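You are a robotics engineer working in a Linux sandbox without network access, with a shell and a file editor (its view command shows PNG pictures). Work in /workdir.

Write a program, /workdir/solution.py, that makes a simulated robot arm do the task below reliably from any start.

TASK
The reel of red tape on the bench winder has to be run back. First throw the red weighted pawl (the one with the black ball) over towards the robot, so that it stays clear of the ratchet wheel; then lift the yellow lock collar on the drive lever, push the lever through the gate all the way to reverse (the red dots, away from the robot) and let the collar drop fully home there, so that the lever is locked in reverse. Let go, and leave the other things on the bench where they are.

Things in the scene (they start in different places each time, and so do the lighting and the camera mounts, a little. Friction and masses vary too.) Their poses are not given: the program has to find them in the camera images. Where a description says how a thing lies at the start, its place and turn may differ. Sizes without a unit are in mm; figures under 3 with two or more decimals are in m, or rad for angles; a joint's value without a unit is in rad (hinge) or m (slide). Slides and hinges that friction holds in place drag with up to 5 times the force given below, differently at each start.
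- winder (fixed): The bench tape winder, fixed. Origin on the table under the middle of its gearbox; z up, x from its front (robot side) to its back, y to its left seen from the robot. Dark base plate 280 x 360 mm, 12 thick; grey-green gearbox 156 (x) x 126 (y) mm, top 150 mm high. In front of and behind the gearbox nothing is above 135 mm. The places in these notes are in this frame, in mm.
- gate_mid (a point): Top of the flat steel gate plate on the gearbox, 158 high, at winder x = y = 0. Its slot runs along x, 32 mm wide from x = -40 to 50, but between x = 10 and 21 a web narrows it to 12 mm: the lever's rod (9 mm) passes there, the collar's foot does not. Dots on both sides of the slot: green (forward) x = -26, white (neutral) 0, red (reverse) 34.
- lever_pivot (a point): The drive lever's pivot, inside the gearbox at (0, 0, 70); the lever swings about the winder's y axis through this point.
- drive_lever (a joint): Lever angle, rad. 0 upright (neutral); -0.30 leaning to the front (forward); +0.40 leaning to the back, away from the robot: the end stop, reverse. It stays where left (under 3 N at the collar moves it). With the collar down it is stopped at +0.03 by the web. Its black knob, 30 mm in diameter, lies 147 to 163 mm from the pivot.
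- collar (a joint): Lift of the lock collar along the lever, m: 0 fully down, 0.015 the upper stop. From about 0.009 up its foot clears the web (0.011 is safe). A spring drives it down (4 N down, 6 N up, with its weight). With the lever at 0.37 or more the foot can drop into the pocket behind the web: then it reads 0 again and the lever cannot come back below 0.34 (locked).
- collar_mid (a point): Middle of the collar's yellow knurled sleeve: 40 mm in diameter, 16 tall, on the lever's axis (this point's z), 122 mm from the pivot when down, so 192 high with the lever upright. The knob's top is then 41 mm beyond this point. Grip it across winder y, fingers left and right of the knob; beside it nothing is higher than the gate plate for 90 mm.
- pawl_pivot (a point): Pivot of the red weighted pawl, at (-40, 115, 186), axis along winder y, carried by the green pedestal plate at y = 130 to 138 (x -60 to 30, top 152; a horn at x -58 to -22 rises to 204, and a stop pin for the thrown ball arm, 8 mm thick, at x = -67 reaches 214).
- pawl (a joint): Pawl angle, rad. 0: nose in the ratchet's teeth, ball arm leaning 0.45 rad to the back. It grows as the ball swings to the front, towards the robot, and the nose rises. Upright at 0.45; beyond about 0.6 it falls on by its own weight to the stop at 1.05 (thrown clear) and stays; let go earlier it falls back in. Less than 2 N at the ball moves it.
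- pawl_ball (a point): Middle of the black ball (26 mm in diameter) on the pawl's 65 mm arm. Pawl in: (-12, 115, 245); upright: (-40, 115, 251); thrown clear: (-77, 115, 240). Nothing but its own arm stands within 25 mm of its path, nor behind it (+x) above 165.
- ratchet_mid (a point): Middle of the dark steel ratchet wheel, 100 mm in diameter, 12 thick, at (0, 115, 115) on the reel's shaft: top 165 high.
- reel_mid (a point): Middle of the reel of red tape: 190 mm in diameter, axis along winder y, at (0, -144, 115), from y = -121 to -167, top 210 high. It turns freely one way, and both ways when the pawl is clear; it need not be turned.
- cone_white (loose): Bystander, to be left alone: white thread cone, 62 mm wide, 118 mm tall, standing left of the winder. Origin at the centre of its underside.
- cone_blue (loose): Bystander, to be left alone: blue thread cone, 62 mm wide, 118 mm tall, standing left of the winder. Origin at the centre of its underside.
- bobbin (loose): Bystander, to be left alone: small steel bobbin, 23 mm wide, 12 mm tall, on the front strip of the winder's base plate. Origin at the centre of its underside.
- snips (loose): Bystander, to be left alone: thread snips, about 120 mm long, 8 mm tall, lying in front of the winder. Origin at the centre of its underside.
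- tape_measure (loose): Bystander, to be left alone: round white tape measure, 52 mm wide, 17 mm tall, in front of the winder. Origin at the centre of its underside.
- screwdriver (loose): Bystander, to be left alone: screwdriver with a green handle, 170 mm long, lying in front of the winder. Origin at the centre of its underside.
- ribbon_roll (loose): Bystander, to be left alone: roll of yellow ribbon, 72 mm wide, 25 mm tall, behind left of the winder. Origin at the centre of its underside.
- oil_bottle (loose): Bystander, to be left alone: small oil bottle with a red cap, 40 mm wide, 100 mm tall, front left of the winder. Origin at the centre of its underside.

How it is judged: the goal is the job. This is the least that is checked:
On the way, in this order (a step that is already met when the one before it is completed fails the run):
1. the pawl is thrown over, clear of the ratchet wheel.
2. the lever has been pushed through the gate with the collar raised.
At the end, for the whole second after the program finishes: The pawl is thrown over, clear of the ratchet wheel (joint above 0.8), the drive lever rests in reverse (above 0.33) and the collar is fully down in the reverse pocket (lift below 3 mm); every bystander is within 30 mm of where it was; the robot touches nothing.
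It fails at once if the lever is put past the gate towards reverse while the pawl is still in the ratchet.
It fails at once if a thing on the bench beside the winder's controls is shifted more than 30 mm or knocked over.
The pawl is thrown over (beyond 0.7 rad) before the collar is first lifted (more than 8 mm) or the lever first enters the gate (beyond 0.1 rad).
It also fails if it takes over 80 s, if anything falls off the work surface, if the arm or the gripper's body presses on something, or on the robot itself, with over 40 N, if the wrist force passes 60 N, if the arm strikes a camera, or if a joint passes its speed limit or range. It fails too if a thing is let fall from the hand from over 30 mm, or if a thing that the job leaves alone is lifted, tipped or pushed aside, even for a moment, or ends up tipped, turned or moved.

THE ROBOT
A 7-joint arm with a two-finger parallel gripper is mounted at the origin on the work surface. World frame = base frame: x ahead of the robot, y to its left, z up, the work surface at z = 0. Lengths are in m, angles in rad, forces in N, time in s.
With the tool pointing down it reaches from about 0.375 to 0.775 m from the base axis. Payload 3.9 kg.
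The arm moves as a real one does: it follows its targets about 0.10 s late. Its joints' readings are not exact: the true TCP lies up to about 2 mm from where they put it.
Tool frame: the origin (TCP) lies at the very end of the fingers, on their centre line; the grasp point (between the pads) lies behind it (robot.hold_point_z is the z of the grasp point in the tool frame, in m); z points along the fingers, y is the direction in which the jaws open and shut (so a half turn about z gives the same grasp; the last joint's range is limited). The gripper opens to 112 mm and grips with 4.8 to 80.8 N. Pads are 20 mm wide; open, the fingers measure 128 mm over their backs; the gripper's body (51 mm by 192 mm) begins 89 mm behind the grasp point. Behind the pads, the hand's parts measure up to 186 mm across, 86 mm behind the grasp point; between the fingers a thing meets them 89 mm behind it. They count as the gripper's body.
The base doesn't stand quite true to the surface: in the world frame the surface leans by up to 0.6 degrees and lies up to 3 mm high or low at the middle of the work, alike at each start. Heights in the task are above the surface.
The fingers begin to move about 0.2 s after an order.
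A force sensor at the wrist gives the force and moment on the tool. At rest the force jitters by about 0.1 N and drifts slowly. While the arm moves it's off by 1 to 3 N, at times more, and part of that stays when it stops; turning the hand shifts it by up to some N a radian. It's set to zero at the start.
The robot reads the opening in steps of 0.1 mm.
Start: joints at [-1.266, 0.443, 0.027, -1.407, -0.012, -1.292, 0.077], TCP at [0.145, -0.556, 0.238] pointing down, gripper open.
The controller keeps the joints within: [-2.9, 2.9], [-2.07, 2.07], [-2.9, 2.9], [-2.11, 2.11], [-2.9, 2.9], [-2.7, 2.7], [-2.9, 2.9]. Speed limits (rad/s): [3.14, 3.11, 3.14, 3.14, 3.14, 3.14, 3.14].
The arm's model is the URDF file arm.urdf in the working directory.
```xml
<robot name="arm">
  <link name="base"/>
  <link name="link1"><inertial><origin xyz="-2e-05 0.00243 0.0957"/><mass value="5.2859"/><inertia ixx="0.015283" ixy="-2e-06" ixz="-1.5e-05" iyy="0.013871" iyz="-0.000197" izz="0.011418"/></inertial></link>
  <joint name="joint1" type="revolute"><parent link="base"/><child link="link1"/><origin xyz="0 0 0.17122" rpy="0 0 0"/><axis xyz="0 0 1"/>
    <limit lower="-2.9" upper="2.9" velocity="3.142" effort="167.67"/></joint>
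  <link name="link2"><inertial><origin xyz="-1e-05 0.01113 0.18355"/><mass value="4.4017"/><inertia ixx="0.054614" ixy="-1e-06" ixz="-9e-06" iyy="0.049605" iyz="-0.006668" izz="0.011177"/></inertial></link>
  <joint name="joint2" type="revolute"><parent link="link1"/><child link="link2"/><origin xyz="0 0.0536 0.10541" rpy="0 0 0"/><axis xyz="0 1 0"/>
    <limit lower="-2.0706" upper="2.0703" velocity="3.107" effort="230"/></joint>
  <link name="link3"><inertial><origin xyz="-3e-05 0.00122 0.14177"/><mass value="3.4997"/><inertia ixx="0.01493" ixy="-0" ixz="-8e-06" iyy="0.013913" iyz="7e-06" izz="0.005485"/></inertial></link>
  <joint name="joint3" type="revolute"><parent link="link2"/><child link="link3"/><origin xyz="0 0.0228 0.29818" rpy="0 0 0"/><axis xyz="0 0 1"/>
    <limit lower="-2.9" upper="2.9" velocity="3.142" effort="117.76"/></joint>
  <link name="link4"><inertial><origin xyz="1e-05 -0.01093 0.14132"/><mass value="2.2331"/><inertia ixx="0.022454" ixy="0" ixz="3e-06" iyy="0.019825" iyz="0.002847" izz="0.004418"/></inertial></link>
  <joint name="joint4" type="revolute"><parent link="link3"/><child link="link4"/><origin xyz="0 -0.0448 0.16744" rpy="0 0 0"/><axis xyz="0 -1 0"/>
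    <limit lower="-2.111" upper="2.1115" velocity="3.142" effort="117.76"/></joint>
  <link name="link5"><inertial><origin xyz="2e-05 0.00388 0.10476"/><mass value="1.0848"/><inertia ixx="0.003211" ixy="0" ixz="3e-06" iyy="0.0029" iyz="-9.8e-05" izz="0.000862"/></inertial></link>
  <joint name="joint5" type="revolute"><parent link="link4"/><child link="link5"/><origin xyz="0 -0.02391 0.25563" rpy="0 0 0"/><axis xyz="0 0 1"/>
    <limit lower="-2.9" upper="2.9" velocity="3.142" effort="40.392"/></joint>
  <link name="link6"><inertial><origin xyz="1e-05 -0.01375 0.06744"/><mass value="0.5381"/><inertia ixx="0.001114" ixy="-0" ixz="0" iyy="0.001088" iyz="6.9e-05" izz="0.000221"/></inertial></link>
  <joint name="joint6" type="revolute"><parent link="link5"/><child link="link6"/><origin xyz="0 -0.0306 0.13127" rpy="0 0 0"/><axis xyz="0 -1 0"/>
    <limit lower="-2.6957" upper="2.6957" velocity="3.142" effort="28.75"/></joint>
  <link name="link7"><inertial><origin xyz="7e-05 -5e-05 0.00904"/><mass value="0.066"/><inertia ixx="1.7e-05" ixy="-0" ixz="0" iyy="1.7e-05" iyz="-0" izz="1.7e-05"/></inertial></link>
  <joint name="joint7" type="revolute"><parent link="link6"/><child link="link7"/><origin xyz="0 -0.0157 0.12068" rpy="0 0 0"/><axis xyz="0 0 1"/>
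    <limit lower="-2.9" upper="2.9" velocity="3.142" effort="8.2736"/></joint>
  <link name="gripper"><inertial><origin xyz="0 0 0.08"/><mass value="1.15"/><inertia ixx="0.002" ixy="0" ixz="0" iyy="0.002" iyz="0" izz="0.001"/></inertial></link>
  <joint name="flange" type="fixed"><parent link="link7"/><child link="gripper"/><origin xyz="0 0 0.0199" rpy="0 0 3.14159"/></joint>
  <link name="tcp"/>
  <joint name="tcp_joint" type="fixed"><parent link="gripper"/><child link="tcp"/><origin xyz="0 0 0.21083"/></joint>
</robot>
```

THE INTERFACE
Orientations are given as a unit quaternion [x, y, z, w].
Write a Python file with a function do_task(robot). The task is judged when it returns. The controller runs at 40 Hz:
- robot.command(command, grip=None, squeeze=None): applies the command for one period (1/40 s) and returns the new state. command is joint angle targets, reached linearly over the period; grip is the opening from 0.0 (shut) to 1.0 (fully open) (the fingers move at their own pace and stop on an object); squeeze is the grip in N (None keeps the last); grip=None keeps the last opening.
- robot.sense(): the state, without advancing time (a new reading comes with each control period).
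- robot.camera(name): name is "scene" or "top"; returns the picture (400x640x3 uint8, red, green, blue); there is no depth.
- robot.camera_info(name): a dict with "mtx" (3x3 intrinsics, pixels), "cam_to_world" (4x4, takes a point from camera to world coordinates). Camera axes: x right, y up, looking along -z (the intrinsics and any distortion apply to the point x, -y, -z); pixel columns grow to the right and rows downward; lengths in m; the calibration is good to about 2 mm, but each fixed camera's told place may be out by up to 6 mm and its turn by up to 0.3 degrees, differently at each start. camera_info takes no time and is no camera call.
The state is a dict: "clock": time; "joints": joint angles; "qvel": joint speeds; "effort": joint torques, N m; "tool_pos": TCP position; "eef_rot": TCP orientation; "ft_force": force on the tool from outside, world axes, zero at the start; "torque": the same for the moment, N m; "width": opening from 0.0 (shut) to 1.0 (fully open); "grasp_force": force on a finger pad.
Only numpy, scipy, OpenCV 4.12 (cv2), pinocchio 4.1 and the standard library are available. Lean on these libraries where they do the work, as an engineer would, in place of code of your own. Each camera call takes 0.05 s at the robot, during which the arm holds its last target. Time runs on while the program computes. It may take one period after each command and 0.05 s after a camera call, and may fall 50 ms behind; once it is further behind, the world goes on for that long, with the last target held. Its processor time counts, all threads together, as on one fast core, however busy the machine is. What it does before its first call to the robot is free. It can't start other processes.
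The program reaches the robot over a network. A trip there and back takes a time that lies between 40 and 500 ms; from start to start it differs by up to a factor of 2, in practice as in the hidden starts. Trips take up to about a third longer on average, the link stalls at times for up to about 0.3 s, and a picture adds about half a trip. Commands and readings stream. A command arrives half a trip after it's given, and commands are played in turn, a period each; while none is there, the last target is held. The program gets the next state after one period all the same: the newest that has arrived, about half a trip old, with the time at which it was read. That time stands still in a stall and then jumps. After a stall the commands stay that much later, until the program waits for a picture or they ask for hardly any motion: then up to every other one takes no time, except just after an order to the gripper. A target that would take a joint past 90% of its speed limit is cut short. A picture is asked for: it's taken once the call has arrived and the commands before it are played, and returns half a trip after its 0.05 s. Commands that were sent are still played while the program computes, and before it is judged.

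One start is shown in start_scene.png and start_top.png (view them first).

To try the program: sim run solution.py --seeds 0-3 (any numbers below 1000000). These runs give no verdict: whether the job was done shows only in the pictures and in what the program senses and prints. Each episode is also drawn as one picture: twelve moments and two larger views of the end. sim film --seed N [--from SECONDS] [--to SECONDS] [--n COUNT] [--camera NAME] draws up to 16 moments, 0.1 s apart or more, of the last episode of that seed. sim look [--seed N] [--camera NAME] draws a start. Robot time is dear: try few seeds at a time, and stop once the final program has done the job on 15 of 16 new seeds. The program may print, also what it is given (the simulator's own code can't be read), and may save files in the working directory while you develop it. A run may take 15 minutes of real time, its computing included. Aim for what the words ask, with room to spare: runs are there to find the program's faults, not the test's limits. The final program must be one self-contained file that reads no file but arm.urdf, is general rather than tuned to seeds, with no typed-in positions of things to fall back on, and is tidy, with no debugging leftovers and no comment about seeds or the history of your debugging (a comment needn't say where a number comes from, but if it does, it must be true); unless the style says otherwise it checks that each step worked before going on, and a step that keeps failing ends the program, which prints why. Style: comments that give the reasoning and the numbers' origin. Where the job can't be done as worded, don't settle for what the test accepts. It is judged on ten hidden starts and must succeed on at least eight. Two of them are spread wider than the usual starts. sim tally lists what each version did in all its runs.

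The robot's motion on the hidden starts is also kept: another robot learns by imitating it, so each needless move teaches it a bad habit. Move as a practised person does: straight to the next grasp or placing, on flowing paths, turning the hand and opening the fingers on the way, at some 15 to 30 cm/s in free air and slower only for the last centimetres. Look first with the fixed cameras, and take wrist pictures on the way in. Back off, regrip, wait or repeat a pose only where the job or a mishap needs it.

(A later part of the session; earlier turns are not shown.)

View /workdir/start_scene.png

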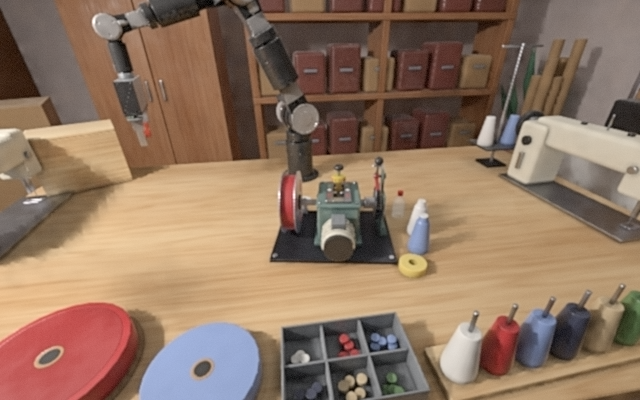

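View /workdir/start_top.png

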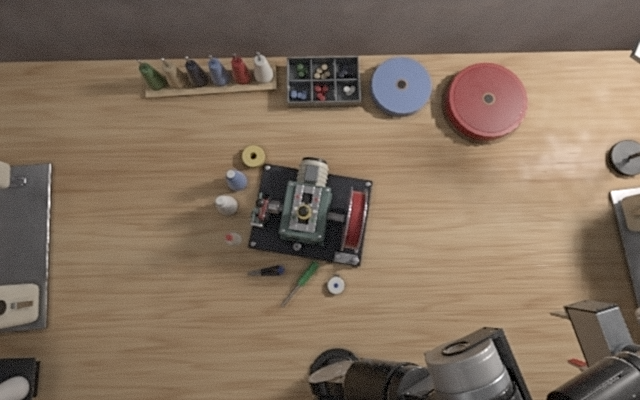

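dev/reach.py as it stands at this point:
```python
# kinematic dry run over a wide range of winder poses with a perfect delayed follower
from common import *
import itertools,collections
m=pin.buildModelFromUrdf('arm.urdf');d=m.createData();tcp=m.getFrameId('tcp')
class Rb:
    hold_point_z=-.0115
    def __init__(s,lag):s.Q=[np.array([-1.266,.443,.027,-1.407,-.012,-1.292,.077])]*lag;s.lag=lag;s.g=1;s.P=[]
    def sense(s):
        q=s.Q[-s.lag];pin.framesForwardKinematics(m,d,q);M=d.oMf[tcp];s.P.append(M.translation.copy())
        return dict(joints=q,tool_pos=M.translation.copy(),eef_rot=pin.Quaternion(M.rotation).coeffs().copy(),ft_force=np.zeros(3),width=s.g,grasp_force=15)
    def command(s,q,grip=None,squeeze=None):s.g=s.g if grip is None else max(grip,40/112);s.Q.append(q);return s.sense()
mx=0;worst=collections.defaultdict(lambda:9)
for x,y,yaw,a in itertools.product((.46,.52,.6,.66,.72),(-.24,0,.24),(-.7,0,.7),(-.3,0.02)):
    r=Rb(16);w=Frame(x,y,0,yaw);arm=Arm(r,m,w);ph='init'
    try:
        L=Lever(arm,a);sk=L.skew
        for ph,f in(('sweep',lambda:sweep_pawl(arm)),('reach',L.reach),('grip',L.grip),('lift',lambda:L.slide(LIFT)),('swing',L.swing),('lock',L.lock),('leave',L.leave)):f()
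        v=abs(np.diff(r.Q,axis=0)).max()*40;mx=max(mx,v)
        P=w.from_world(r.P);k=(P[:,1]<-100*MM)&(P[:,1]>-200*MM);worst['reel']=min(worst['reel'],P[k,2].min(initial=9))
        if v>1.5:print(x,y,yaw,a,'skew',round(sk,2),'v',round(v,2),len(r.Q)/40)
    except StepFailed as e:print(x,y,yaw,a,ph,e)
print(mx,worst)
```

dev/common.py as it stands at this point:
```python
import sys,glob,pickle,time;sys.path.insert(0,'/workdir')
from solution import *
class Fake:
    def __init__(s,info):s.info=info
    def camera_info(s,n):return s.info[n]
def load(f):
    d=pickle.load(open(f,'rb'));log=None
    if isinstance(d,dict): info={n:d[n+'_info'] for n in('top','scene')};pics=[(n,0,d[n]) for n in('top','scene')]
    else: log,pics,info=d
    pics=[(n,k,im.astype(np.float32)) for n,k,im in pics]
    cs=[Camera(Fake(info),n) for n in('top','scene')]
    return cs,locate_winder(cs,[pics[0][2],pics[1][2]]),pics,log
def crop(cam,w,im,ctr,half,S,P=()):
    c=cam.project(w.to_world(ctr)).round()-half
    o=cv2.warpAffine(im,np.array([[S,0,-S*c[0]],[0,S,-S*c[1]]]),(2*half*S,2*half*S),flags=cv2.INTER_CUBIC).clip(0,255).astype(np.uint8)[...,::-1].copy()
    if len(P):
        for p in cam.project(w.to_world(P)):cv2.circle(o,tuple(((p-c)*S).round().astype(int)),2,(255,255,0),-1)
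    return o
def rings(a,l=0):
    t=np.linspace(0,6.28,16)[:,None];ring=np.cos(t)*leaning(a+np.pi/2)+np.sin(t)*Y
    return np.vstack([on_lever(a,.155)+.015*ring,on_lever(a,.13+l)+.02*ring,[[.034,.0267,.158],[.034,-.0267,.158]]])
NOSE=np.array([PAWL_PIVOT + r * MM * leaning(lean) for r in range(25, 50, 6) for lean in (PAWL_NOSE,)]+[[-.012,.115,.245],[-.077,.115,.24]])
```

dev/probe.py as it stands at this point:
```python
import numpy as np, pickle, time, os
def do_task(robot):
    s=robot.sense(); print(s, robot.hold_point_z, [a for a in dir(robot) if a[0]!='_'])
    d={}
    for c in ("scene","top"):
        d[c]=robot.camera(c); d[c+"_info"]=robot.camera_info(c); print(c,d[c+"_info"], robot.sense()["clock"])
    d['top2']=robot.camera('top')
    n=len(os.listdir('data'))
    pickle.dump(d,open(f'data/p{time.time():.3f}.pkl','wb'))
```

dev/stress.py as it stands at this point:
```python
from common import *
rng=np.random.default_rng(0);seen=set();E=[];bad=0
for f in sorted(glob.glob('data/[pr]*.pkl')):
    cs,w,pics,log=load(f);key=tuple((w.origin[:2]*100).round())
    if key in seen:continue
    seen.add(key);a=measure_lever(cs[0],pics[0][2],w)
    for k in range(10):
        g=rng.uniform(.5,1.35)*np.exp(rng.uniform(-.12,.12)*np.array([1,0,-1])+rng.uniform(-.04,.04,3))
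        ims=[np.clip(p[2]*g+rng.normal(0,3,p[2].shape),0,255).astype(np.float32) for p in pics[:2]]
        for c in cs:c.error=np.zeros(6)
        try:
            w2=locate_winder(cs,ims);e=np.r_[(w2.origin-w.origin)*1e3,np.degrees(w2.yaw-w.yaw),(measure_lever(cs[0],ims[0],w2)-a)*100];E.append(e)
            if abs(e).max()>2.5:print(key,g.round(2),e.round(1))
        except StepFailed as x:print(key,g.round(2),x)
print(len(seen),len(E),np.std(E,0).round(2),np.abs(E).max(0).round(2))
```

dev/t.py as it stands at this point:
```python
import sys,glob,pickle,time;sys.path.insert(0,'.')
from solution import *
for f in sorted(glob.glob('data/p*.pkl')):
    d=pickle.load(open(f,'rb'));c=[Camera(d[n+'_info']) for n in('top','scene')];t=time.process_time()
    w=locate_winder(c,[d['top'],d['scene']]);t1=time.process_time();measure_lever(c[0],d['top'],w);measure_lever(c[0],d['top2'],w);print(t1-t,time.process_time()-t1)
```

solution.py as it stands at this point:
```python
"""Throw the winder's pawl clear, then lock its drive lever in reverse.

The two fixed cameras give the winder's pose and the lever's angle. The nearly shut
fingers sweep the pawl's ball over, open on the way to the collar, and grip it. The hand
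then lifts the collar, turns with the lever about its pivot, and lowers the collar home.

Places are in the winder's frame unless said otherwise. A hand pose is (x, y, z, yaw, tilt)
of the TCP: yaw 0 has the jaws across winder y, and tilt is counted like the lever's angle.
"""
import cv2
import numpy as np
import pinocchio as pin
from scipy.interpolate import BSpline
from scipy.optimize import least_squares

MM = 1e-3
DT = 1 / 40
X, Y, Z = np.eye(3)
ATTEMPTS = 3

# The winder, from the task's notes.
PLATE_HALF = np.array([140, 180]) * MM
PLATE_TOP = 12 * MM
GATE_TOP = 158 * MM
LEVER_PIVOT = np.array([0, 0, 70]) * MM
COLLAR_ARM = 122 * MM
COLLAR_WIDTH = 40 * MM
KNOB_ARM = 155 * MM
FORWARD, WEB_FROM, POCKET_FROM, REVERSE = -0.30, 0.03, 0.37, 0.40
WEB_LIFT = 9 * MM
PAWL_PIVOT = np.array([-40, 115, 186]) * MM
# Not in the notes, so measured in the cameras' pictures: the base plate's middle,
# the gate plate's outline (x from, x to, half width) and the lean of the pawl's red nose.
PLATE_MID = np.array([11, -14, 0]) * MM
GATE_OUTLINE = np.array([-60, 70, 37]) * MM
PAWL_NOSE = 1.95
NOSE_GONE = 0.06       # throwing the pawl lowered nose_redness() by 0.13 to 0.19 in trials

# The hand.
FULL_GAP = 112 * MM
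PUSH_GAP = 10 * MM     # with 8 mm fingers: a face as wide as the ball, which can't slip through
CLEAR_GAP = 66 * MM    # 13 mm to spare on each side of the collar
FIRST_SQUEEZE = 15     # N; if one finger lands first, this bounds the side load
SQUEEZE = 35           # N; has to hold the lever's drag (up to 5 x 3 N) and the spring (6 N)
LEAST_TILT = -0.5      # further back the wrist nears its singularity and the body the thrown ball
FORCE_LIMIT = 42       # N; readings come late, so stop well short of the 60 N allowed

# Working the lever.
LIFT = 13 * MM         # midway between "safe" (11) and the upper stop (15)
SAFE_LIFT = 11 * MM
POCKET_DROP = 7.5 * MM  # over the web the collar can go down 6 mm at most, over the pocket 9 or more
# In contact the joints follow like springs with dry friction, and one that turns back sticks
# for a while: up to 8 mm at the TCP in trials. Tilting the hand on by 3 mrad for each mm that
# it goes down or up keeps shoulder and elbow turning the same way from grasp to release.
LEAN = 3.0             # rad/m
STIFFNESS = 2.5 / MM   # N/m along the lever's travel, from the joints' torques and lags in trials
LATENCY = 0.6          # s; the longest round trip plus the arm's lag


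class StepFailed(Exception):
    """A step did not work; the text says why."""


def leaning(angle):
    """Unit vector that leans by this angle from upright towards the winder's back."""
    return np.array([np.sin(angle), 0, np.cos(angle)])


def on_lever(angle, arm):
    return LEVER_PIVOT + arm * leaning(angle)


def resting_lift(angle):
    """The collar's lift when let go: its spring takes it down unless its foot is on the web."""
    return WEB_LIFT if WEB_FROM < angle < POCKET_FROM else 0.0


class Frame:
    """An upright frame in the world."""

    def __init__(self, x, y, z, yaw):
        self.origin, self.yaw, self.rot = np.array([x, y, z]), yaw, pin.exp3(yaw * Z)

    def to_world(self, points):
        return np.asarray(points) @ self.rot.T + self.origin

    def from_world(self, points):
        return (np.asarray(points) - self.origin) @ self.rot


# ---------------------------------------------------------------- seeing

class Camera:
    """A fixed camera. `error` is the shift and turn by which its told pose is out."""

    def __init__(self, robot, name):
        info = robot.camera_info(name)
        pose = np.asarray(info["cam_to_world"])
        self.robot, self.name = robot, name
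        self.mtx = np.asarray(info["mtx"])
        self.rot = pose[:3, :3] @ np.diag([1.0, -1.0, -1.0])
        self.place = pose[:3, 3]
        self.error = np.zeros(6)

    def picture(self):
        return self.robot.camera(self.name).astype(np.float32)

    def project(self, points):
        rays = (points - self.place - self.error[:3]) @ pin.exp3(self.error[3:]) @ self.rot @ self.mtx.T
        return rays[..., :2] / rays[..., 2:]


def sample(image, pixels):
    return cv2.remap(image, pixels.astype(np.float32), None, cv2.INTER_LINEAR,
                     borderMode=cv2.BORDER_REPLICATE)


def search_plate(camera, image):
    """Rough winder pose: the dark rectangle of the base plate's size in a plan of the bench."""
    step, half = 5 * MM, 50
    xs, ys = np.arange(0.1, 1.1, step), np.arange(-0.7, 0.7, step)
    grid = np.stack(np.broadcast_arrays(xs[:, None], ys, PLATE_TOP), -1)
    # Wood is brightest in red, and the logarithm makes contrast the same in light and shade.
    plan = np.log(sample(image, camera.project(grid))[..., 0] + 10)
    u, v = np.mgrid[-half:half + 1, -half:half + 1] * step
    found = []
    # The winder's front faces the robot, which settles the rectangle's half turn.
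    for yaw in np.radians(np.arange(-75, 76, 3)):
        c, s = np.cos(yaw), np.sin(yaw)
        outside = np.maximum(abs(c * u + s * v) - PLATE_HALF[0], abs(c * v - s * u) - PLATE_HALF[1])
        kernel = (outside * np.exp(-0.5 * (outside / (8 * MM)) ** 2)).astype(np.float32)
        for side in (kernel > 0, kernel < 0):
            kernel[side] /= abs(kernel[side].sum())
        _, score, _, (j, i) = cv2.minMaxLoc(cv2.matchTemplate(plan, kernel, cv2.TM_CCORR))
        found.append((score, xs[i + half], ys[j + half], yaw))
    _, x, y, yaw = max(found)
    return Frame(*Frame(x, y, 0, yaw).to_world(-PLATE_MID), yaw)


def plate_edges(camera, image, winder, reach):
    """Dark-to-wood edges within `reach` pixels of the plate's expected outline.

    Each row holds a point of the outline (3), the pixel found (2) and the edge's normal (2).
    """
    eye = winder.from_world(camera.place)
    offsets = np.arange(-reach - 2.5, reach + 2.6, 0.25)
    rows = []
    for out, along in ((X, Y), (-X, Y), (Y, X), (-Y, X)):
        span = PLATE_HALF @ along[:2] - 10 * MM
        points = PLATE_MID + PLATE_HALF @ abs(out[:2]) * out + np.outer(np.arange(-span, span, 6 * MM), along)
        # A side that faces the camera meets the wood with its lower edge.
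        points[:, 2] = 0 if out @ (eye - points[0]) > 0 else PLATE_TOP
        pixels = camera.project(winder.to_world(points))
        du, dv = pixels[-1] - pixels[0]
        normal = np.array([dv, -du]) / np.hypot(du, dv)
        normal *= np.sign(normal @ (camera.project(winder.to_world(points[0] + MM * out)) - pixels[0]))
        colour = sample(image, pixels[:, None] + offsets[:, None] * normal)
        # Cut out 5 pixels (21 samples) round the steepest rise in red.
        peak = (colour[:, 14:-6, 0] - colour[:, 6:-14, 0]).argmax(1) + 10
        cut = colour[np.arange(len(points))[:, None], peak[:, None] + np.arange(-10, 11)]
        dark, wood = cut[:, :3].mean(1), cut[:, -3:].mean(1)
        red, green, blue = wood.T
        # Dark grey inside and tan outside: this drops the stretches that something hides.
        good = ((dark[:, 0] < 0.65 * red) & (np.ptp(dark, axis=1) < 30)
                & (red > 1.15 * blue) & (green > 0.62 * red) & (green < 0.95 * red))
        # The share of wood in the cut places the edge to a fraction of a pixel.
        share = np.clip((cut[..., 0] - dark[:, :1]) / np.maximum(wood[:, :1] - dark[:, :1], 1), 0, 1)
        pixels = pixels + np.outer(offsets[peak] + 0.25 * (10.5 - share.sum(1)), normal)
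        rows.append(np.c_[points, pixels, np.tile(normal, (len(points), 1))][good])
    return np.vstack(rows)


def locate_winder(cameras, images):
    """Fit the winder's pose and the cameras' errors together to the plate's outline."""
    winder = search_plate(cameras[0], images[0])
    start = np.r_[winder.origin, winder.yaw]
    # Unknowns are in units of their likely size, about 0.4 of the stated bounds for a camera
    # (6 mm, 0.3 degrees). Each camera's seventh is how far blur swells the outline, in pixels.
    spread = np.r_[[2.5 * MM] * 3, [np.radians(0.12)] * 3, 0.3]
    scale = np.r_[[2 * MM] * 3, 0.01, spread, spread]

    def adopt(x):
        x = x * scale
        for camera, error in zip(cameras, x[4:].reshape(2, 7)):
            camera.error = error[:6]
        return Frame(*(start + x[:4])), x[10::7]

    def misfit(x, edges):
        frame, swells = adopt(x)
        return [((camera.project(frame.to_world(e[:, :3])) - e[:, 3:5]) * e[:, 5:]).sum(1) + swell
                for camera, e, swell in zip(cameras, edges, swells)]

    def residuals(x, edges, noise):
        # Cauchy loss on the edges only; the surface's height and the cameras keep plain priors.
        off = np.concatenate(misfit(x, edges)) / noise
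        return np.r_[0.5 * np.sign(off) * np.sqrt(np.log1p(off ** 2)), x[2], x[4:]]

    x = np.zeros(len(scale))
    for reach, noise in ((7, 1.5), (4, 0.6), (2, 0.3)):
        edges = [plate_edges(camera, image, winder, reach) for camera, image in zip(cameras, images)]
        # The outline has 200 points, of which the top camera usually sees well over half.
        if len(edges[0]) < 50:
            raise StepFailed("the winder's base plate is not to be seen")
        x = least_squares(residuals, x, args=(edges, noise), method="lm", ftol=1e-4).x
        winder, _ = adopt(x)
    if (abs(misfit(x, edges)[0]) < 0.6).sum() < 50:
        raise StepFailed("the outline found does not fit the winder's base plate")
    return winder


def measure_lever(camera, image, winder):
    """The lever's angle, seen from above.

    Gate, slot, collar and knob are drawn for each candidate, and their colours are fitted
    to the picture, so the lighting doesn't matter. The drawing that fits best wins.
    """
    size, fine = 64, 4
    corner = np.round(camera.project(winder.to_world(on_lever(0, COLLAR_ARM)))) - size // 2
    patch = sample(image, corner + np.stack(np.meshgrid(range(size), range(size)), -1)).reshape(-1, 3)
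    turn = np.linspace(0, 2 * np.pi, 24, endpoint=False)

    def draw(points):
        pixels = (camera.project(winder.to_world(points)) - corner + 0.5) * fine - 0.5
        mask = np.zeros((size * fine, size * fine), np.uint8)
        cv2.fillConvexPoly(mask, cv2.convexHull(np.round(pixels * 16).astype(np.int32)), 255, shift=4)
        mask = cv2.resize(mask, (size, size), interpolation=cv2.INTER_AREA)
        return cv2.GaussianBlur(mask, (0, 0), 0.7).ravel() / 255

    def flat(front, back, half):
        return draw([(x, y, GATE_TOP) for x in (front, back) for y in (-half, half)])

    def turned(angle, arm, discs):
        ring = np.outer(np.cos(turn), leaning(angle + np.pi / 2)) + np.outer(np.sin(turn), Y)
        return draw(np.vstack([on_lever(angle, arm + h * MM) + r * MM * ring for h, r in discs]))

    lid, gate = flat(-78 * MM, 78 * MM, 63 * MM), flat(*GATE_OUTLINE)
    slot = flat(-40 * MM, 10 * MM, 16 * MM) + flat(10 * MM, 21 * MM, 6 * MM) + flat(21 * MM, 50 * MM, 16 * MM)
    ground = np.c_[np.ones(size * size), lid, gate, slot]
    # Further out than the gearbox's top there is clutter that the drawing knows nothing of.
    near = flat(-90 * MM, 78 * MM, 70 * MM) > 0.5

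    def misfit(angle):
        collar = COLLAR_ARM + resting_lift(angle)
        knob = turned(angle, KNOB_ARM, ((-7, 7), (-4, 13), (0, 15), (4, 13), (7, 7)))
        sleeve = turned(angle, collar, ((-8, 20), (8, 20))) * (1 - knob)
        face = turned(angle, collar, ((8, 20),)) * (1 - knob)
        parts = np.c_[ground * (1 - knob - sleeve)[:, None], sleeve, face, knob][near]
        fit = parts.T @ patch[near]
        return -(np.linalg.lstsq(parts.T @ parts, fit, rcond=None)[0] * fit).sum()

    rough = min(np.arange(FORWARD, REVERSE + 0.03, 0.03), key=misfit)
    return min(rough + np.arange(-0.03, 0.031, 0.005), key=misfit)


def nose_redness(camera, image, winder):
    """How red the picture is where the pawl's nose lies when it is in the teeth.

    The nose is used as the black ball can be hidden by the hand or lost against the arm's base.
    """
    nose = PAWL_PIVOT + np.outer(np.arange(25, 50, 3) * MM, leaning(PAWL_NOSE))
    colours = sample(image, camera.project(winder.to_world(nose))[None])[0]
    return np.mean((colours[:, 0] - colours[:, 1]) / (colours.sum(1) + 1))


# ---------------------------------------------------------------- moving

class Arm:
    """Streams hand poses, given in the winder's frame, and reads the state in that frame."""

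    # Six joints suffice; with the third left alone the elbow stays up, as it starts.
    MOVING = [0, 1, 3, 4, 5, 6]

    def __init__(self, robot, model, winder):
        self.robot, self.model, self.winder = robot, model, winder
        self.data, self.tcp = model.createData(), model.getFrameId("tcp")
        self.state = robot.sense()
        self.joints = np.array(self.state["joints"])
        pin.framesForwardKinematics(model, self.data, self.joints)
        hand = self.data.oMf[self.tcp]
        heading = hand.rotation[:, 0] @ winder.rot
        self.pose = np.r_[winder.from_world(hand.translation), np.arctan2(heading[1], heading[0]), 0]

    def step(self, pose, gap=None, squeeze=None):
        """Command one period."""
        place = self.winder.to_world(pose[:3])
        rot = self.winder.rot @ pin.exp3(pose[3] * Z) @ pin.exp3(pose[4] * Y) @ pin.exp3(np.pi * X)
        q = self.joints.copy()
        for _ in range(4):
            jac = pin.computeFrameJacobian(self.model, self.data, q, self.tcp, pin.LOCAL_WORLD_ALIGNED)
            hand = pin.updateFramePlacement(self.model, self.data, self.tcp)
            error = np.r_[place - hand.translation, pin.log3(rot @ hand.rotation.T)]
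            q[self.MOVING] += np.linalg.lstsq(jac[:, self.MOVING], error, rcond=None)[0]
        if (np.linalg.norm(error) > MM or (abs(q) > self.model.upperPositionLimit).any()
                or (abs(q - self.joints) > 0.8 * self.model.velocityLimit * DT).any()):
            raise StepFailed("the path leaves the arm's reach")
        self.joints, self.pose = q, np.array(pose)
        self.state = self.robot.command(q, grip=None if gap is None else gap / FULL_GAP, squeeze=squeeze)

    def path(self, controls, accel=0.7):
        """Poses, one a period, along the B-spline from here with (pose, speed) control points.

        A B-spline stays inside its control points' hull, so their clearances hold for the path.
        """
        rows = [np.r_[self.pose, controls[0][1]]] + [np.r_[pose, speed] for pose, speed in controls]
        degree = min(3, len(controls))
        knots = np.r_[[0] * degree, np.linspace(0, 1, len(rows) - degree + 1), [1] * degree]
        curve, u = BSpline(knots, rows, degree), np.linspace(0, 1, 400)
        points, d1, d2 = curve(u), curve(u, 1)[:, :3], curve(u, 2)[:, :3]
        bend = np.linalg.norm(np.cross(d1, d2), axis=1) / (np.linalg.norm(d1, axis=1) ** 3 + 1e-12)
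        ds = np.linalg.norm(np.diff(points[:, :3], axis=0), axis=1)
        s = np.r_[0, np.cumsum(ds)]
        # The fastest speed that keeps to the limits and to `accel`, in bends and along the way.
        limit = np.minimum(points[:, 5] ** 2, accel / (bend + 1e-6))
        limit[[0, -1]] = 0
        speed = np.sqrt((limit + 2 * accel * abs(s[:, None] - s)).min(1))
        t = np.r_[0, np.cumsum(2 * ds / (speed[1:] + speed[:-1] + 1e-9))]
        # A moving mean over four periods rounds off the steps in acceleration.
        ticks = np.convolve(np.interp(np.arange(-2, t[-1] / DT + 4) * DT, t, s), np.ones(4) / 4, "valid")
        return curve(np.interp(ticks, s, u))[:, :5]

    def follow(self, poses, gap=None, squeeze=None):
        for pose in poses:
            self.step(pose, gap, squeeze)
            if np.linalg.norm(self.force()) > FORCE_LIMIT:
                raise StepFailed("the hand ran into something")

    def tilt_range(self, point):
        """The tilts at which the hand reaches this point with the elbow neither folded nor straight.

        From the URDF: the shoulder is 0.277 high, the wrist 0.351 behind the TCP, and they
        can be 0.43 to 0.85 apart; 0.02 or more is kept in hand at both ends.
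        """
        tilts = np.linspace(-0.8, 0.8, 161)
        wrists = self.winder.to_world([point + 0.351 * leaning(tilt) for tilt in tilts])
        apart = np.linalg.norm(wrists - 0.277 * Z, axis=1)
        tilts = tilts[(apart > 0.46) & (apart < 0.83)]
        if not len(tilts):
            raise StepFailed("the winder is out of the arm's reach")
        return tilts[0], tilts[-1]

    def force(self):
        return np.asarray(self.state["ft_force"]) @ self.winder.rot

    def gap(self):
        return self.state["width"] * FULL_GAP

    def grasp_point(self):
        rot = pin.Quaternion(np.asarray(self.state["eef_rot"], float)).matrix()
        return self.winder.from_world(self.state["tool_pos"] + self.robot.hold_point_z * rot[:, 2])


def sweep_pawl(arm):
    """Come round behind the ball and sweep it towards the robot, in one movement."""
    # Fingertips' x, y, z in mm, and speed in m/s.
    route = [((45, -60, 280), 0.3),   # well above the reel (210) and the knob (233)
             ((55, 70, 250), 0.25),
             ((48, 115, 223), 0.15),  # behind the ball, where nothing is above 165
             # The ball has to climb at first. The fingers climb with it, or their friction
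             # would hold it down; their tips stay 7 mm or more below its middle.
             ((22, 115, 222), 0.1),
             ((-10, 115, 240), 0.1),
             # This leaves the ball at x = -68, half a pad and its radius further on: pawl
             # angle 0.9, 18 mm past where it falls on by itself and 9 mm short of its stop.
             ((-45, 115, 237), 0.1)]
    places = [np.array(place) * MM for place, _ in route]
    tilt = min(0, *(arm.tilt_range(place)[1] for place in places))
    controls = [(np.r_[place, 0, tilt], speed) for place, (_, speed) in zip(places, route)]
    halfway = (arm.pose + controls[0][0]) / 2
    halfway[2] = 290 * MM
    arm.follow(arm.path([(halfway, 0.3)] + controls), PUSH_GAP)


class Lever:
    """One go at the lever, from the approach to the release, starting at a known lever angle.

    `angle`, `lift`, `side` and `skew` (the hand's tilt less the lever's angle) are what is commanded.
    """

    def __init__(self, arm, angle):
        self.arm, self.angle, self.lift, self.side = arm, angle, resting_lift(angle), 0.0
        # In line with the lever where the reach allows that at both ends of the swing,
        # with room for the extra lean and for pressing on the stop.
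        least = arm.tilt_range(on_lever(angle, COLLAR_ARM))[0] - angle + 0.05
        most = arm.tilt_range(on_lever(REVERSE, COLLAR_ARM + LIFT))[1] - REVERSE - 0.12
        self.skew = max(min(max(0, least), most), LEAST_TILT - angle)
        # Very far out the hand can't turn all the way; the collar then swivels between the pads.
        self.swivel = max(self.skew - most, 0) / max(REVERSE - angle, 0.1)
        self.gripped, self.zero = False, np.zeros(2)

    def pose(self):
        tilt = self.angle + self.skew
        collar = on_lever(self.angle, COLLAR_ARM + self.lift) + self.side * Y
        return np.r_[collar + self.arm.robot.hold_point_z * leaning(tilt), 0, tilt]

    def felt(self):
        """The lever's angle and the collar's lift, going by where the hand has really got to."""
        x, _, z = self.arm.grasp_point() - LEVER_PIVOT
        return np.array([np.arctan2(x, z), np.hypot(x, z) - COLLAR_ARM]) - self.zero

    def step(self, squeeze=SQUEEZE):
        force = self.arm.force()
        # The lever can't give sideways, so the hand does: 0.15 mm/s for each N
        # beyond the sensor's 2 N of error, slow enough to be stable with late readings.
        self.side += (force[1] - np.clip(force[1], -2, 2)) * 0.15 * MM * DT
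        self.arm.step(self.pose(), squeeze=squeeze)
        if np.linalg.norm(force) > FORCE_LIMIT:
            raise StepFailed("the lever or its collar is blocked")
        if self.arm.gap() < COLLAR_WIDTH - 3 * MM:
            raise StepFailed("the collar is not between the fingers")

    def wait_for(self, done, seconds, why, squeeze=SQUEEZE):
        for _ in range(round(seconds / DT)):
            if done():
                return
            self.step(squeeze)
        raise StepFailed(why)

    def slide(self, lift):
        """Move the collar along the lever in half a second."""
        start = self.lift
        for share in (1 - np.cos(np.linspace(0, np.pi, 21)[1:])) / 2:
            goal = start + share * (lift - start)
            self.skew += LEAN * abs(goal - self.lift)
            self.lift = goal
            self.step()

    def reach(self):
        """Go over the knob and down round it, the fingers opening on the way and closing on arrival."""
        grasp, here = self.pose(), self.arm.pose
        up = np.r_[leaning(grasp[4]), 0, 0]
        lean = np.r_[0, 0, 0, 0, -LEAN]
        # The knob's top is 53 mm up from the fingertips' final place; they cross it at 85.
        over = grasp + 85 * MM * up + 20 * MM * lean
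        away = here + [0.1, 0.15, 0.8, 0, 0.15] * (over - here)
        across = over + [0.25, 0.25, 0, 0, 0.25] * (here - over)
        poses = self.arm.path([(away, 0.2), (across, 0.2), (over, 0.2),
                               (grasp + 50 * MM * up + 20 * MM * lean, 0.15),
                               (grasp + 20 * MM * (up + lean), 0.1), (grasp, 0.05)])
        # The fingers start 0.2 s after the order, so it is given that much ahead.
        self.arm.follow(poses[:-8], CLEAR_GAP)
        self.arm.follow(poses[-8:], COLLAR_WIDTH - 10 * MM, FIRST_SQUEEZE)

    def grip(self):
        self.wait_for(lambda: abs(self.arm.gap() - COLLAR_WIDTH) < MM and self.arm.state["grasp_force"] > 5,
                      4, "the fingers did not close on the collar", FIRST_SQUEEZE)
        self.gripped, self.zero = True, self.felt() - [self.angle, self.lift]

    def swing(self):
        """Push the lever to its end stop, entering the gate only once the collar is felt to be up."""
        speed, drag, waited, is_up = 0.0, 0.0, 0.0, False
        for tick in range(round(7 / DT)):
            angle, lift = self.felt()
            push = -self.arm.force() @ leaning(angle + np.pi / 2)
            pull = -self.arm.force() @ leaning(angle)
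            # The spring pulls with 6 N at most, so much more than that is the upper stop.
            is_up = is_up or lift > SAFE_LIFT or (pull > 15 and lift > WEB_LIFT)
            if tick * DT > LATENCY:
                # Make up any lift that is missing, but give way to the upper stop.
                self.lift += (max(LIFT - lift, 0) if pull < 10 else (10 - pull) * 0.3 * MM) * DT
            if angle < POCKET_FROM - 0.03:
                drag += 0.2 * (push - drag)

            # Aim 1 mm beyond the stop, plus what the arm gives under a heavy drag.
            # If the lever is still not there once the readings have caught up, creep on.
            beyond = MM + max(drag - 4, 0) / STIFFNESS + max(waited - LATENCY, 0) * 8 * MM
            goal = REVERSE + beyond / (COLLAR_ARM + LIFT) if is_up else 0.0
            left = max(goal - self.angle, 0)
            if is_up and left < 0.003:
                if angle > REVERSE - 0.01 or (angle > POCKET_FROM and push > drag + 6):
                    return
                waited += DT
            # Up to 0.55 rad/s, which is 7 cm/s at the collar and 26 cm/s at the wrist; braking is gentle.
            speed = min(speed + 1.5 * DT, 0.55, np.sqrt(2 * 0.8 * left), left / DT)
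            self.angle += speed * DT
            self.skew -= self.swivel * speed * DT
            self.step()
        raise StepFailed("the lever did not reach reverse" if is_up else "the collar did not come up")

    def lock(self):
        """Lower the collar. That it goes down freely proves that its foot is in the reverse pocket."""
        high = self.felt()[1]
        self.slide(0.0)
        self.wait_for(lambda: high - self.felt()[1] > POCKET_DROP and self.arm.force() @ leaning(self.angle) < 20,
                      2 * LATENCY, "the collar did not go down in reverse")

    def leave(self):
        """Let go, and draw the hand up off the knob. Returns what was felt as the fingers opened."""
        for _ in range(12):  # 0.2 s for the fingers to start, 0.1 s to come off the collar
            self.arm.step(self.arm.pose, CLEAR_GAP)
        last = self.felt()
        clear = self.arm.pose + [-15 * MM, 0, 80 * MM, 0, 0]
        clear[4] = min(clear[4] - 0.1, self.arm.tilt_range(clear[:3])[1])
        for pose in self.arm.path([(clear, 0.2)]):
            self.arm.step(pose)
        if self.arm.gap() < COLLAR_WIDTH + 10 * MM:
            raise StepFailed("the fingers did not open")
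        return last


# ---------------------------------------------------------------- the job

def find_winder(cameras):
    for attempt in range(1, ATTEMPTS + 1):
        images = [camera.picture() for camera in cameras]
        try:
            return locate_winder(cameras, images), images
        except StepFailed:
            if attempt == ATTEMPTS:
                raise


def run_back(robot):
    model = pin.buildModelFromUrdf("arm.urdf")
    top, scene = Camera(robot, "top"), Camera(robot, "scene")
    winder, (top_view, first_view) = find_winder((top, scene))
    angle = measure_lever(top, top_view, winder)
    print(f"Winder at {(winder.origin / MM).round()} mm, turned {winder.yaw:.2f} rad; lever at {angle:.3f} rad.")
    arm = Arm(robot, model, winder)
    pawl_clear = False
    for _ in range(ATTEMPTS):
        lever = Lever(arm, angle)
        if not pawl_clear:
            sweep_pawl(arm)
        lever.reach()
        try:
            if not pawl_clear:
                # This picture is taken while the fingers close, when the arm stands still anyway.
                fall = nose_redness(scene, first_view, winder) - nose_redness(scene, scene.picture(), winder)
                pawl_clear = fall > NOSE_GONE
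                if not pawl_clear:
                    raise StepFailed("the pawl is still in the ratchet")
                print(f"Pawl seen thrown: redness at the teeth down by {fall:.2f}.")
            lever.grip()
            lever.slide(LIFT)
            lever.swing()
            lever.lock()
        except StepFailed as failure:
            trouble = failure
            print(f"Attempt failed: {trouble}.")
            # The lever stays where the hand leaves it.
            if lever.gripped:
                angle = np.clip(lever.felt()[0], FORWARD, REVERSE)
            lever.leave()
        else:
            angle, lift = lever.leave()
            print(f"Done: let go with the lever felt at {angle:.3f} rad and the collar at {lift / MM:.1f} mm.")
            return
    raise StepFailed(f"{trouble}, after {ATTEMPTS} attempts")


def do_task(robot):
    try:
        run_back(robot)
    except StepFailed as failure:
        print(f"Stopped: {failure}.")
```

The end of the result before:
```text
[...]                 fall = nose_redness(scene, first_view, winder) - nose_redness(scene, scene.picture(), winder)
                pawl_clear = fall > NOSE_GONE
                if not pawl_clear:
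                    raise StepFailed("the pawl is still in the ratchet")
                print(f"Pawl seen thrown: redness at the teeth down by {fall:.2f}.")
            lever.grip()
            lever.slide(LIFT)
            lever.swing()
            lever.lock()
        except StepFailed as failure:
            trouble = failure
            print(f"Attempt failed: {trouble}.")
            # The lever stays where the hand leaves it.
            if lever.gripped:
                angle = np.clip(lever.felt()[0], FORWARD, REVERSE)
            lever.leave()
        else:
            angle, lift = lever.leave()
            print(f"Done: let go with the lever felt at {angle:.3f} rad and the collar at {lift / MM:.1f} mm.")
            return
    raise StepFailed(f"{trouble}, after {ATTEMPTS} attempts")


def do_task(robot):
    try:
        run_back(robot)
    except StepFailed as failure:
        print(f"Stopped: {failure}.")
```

```bash
cd /workdir; python - <<'E'
s=open('solution.py').read()
def rep(a,b):
    global s
    assert s.count(a)==1,a
    s=s.replace(a,b)
rep('''    offsets = np.arange(-reach - 2.5''','''    # Most of a ring just outside the plate is bare bench: the colour of wood in this light.
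    turn = np.linspace(0, 2 * np.pi, 200)
    ring = PLATE_MID + 0.25 * (np.outer(np.cos(turn), X) + np.outer(np.sin(turn), Y))
    bench = np.percentile(sample(image, camera.project(winder.to_world(ring))[None])[0], 60, axis=0)
    offsets = np.arange(-reach - 2.5''')
rep('''        red, green, blue = wood.T
        # Dark grey inside and tan outside: this drops the stretches that something hides.
        good = ((dark[:, 0] < 0.65 * red) & (np.ptp(dark, axis=1) < 30)
                & (red > 1.15 * blue) & (green > 0.62 * red) & (green < 0.95 * red))
''','''        inner, outer = np.log((dark + 5) / (bench + 5)), np.log((wood + 5) / (bench + 5))
        # Outside the bench's hue, inside darker and not red: this drops the stretches that something hides.
        good = ((abs(outer[:, 0] - outer[:, 1]) < 0.12) & (abs(outer[:, 0] - outer[:, 2]) < 0.25)
                & (inner[:, 0] < outer[:, 0] - 0.4) & (inner[:, 0] < inner[:, 1]))
''')
rep("clear[4] = min(clear[4] - 0.1,","clear[4] = min(0.75 * clear[4],")
rep("by 0.13 to 0.19 in trials","by about 0.15 in trials")
rep("The outline has 200 points, of which the top camera usually sees well over half.","The outline has about 200 points, of which the top camera usually sees half or more.")
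rep('''LIFT = 13 * MM         # midway''','''LIFT = 13 * MM          # midway''')
rep('''    def turned(angle, arm, discs):
''','''    def turned(angle, arm, discs):
        """A round part `arm` along the lever, from its (height, radius) sections in mm."""
''')
rep('''        self.gripped, self.zero = True,''','''        # From here on only the hand's travel counts, so a constant error in its place drops out.
        self.gripped, self.zero = True,''')
rep('''        self.slide(0.0)
''','''        self.slide(0.0)
        # Pads slipping down a collar that stays up would take far more than 20 N.
''')
open('solution.py','w').write(s)
E
python dev/stress.py; python dev/reach.py | tail -4; python - <<'E'
import sys;sys.path.insert(0,'dev')
from common import *
seen=set()
for f in sorted(glob.glob('data/[pr]*.pkl')):
    cs,w,pics,log=load(f);key=tuple((w.origin[:2]*100).round())
    if key in seen:continue
    seen.add(key);print((w.origin*1e3).round(1),[len(plate_edges(c,p[2],w,2)) for c,p in zip(cs,pics)],round(measure_lever(cs[0],pics[0][2],w),3))
E
```

```text
(np.float64(58.0), np.float64(2.0)) [0.95 1.   1.13] [-0.9 -3.1  0.3  0.1 -0.5]
(np.float64(58.0), np.float64(2.0)) [0.94 0.92 0.88] [-0.4 -3.5 -0.3 -0.  -0.5]
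(np.float64(58.0), np.float64(2.0)) [0.64 0.6  0.58] [-0.7 -3.4  0.1 -0.   0. ]
(np.float64(58.0), np.float64(2.0)) [1.18 1.23 1.33] [-1.4 -3.1  0.1  0.  -0.5]
(np.float64(58.0), np.float64(2.0)) [1.31 1.21 1.09] [-1.2 -3.   0.2  0.1 -0.5]
(np.float64(58.0), np.float64(2.0)) [1.09 1.17 1.27] [-1.5 -2.9  0.2  0.  -0.5]
(np.float64(58.0), np.float64(2.0)) [1.13 1.22 1.37] [-2.3 -2.7  0.9  0.  -0.5]
(np.float64(58.0), np.float64(2.0)) [0.63 0.6  0.58] [-6.3 -0.5  1.4  0.2  0. ]
(np.float64(58.0), np.float64(2.0)) [1.35 1.23 1.11] [-1.4 -2.8  0.1  0.1  0. ]
(np.float64(58.0), np.float64(2.0)) [1.   1.06 1.17] [-1.6 -2.6  0.3  0.  -0.5]
(np.float64(52.0), np.float64(3.0)) [1.32 1.22 1.11] [ 3.2  0.5 -0.5  0.   0. ]
(np.float64(52.0), np.float64(3.0)) [1.44 1.28 1.19] [ 0.9 -2.5 -0.   0.   0. ]
(np.float64(63.0), np.float64(1.0)) [1.42 1.3  1.17] [-5.2  0.6  0.4 -0.1  0. ]
(np.float64(63.0), np.float64(1.0)) [1.08 1.11 1.1 ] [-5.   0.3  0.4 -0.2  0. ]
(np.float64(63.0), np.float64(1.0)) [0.98 0.93 0.87] [-5.3  0.4  0.3 -0.2  0. ]
(np.float64(63.0), np.float64(1.0)) [0.61 0.61 0.64] [-5.3  0.4  0.2 -0.2  0. ]
(np.float64(63.0), np.float64(1.0)) [0.97 0.95 0.91] [-5.2  0.4  0.4 -0.2  0.5]
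(np.float64(52.0), np.float64(20.0)) [1.47 1.27 1.17] [-3.5  5.1  1.9  0.1  0.5]
(np.float64(56.0), np.float64(-0.0)) [1.35 1.25 1.19] [ 2.9  0.4 -0.4 -0.1  0. ]
13 130 [1.33 0.94 0.32 0.05 0.24] [6.34 5.14 1.92 0.17 0.5 ]
0.66 -0.24 -0.7 -0.3 skew -0.2 v 1.55 11.6
0.66 0 -0.7 -0.3 skew -0.2 v 1.63 12.075
0.66 0.24 0 -0.3 skew -0.2 v 1.54 12.8
1.6321926572772671 defaultdict(<function <lambda> at 0x7f8056f79580>, {'reel': np.float64(0.23853055742509793)})
[5.794e+02 2.090e+01 5.000e-01] [153, 0] -0.06
[ 539.  -144.8   -0.7] [135, 112] -0.255
[6.146e+02 6.910e+01 3.000e-01] [158, 83] -0.12
[ 569.1 -108.    -0.8] [130, 88] -0.28
[614.4 136.9  -0.9] [146, 69] -0.205
[519.6  28.8   0. ] [125, 75] -0.03
[ 5.542e+02  1.369e+02 -2.000e-01] [127, 88] -0.245
[629.5  12.4   0. ] [130, 13] -0.19
[556.1  82.1  -1.5] [139, 77] -0.06
[513.5  -6.7   1.2] [132, 114] -0.145
[5.234e+02 1.978e+02 1.000e-01] [114, 70] -0.205
[ 5.666e+02 -8.980e+01  3.000e-01] [115, 115] -0.035
[557.7  -2.6   0. ] [134, 91] -0.115
```

```bash
cd /workdir; python - <<'E'
import sys;sys.path.insert(0,'dev')
from common import *
import solution as S
np.set_printoptions(precision=2,suppress=True,linewidth=200)
src=open('solution.py').read().replace("        # The share of wood in the cut","        if DBG: print(len(good),good.sum(),'bench',bench,'wood',np.median(wood,0),'dark',np.median(dark,0),'off',np.percentile(offsets[peak],[25,50,75]))\n        # The share of wood in the cut")
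ns={'DBG':0};exec(src,ns)
fs=sorted(glob.glob('data/p*.pkl'))
for f in (fs[0],fs[7]):
    cs,w,pics,log=load(f);print([c.error*1e3 for c in cs])
    for c in cs:c.error=np.zeros(6)
    w=search_plate(cs[0],pics[0][2]);ns['DBG']=1
    E=ns['plate_edges'](cs[1],pics[1][2],w,7)
E
```

```text
[array([-0.  , -0.  , -0.76, -0.05,  0.29, -0.  ]), array([ 0.,  0., -0., -0.,  0., -0.])]
57 0 bench [165.22 154.93 127.3 ] wood [174.45 141.99 114.02] dark [83.66 67.01 55.37] off [-4.75 -4.5  -4.  ]
57 5 bench [165.22 154.93 127.3 ] wood [120.87 123.43 117.29] dark [85.51 84.28 79.41] off [0.   2.   5.75]
44 0 bench [165.22 154.93 127.3 ] wood [127.34 103.83  84.05] dark [68.87 60.53 54.76] off [-2.25 -1.88  1.  ]
44 0 bench [165.22 154.93 127.3 ] wood [170.98 144.4  121.61] dark [83.65 68.24 61.32] off [-0.19  2.5   3.5 ]
[array([ 0.57,  0.75,  0.2 ,  0.49, -0.53,  0.33]), array([-0.57, -0.75, -0.24, -0.28,  0.29,  0.23])]
57 0 bench [169.02 154.32 126.15] wood [188.08 156.06 122.83] dark [72.14 57.99 43.32] off [-2.   -1.75 -1.25]
57 17 bench [169.02 154.32 126.15] wood [144.03 139.88 130.57] dark [80.71 75.45 70.14] off [-0.75  3.25  5.25]
44 2 bench [169.02 154.32 126.15] wood [144.57 117.96  90.76] dark [65.97 57.67 51.3 ] off [1.   1.25 1.75]
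44 0 bench [169.02 154.32 126.15] wood [211.21 172.6  135.33] dark [87.48 64.59 54.2 ] off [-2.   -1.75  1.38]
```

```bash
cd /workdir; python - <<'E'
s=open('solution.py').read()
a=s.index("    # Most of a ring");b=s.index("    offsets = np.arange(-reach")
s=s[:a]+'''    # Most of the square metre round the winder is bare bench: the hue of wood in this light.
    around = np.stack([*np.mgrid[-0.5:0.5:40j, -0.5:0.5:40j], np.zeros((40, 40))], -1)
    bench = np.median(hue(sample(image, camera.project(winder.to_world(around)))), axis=(0, 1))
'''+s[b:]
a=s.index("        inner, outer =");b=s.index("        # The share of wood")
s=s[:a]+'''        # Wood outside, and inside darker and not red: this drops the stretches that something hides.
        good = ((abs(hue(wood) - bench) < [0.12, 0.25]).all(1)
                & (dark[:, 0] < 0.65 * wood[:, 0]) & (hue(dark)[:, 0] < bench[0] + 0.15))
'''+s[b:]
s=s.replace('''def search_plate(''','''def hue(colours):
    """Logarithms of red over green and of red over blue, which shade hardly changes."""
    return np.log((colours[..., :1] + 5) / (colours[..., 1:] + 5))


def search_plate(''')
open('solution.py','w').write(s)
E
python dev/stress.py; python - <<'E'
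import sys;sys.path.insert(0,'dev')
from common import *
seen=set();np.set_printoptions(suppress=True)
for f in sorted(glob.glob('data/[pr]*.pkl')):
    cs,w,pics,log=load(f);key=tuple((w.origin[:2]*100).round())
    if key in seen:continue
    seen.add(key);print((w.origin*1e3).round(1),[len(plate_edges(c,p[2],w,2)) for c,p in zip(cs,pics)],round(measure_lever(cs[0],pics[0][2],w),3))
E
```

```text
(np.float64(61.0), np.float64(14.0)) [1.39 1.29 1.15] [-4.2  2.6  1.8 -0.1  0. ]
13 130 [0.39 0.28 0.18 0.03 0.21] [4.23 2.65 1.83 0.08 1.  ]
[573.1  20.4   2.1] [152, 115] -0.06
[ 539.1 -144.8   -0.6] [135, 135] -0.255
[614.6  69.2   0.4] [160, 128] -0.12
[ 569.1 -108.    -0.9] [138, 126] -0.28
[614.4 137.   -0.8] [154, 85] -0.205
[519.7  28.9   0.1] [130, 140] -0.03
[554.2 136.9  -0.1] [127, 120] -0.245
[624.4  12.8   0.3] [134, 132] -0.19
[556.   82.4  -1.5] [141, 128] -0.06
[513.5  -6.7   1.2] [133, 130] -0.14
[523.4 197.7   0.1] [124, 94] -0.2
[566.6 -89.9   0.3] [112, 128] -0.035
[557.9  -2.6   0.2] [136, 144] -0.115
```

```bash
cd /workdir; sim run solution.py --seeds 100-107
```

```text
seed 100: ran (16.11 s, 0.08 s of it while the program computed)
  peaks (forces smoothed over 0.04 s; joint_speed as a share of its limit): {'wrist_N': 2.59, 'joint_speed': 0.18}
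  printed:
    Winder at [609. -61.   1.] mm, turned -0.01 rad; lever at 0.105 rad.
    Pawl seen thrown: redness at the teeth down by 0.19.
    Attempt failed: the collar is not between the fingers.
    Attempt failed: the collar is not between the fingers.
    Attempt failed: the collar is not between the fingers.
    Stopped: the collar is not between the fingers, after 3 attempts.
seed 101: ran (14.17 s, 0.06 s of it while the program computed)
  peaks (forces smoothed over 0.04 s; joint_speed as a share of its limit): {'wrist_N': 23.62, 'joint_speed': 0.28}
  printed:
    Winder at [543.  51.  -0.] mm, turned 0.01 rad; lever at -0.245 rad.
    Pawl seen thrown: redness at the teeth down by 0.18.
    Done: let go with the lever felt at 0.392 rad and the collar at 2.4 mm.
seed 102: ran (12.52 s, 0.05 s of it while the program computed)
  peaks (forces smoothed over 0.04 s; joint_speed as a share of its limit): {'wrist_N': 8.41, 'joint_speed': 0.32}
  printed:
    Winder at [588. -47.   1.] mm, turned -0.17 rad; lever at -0.110 rad.
    Pawl seen thrown: redness at the teeth down by 0.15.
    Done: let go with the lever felt at 0.399 rad and the collar at 1.0 mm.
seed 103: ran (11.87 s, 0.07 s of it while the program computed)
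  peaks (forces smoothed over 0.04 s; joint_speed as a share of its limit): {'wrist_N': 13.33, 'joint_speed': 0.31}
  printed:
    Winder at [ 568. -108.   -1.] mm, turned -0.13 rad; lever at -0.060 rad.
    Pawl seen thrown: redness at the teeth down by 0.14.
    Done: let go with the lever felt at 0.393 rad and the collar at 1.2 mm.
seed 104: ran (12.45 s, 0.05 s of it while the program computed)
  peaks (forces smoothed over 0.04 s; joint_speed as a share of its limit): {'wrist_N': 12.87, 'joint_speed': 0.28}
  printed:
    Winder at [545. -82.  -1.] mm, turned -0.41 rad; lever at -0.090 rad.
    Pawl seen thrown: redness at the teeth down by 0.17.
    Done: let go with the lever felt at 0.392 rad and the collar at 3.1 mm.
seed 105: ran (13.85 s, 0.06 s of it while the program computed)
  peaks (forces smoothed over 0.04 s; joint_speed as a share of its limit): {'wrist_N': 10.98, 'joint_speed': 0.3}
  printed:
    Winder at [540. 131.   2.] mm, turned 0.16 rad; lever at -0.180 rad.
    Pawl seen thrown: redness at the teeth down by 0.15.
    Done: let go with the lever felt at 0.409 rad and the collar at 0.9 mm.
seed 106: ran (12.39 s, 0.05 s of it while the program computed)
  peaks (forces smoothed over 0.04 s; joint_speed as a share of its limit): {'wrist_N': 14.53, 'joint_speed': 0.32}
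  printed:
    Winder at [601. -64.   1.] mm, turned -0.15 rad; lever at -0.030 rad.
    Pawl seen thrown: redness at the teeth down by 0.12.
    Done: let go with the lever felt at 0.402 rad and the collar at 1.6 mm.
seed 107: ran (12.66 s, 0.05 s of it while the program computed)
  peaks (forces smoothed over 0.04 s; joint_speed as a share of its limit): {'wrist_N': 23.22, 'joint_speed': 0.31}
  printed:
    Winder at [607. -60.  -1.] mm, turned 0.17 rad; lever at -0.180 rad.
    Pawl seen thrown: redness at the teeth down by 0.15.
    Done: let go with the lever felt at 0.393 rad and the collar at 0.4 mm.
seed 100 drawn, picture: /workdir/pics/film_34_100.png
seed 101 drawn, picture: /workdir/pics/film_34_101.png
seed 102 drawn, picture: /workdir/pics/film_34_102.png
seed 103 drawn, picture: /workdir/pics/film_34_103.png
seed 104 drawn, picture: /workdir/pics/film_34_104.png
seed 105 drawn, picture: /workdir/pics/film_34_105.png
seed 106 drawn, picture: /workdir/pics/film_34_106.png
seed 107 drawn, picture: /workdir/pics/film_34_107.png
8 run
```

```bash
cd /workdir; sim run dev/probe.py --seeds 100 >/dev/null; python - <<'E'
import sys;sys.path.insert(0,'dev')
from common import *
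cs,w,pics,log=load(sorted(glob.glob('data/p*.pkl'))[-1]);a=measure_lever(cs[0],pics[0][2],w);print(a,w.origin)
cv2.imwrite('pics/z.png',np.hstack([crop(cs[0],w,pics[0][2],[0,0,.18],36,10,rings(a)),crop(cs[1],w,pics[1][2],[0,0,.18],36,10,rings(a))]))
E
```

View /workdir/pics/z.png

```text
0.10499999999999961 [ 0.60883013 -0.06064599  0.0009115 ]
```

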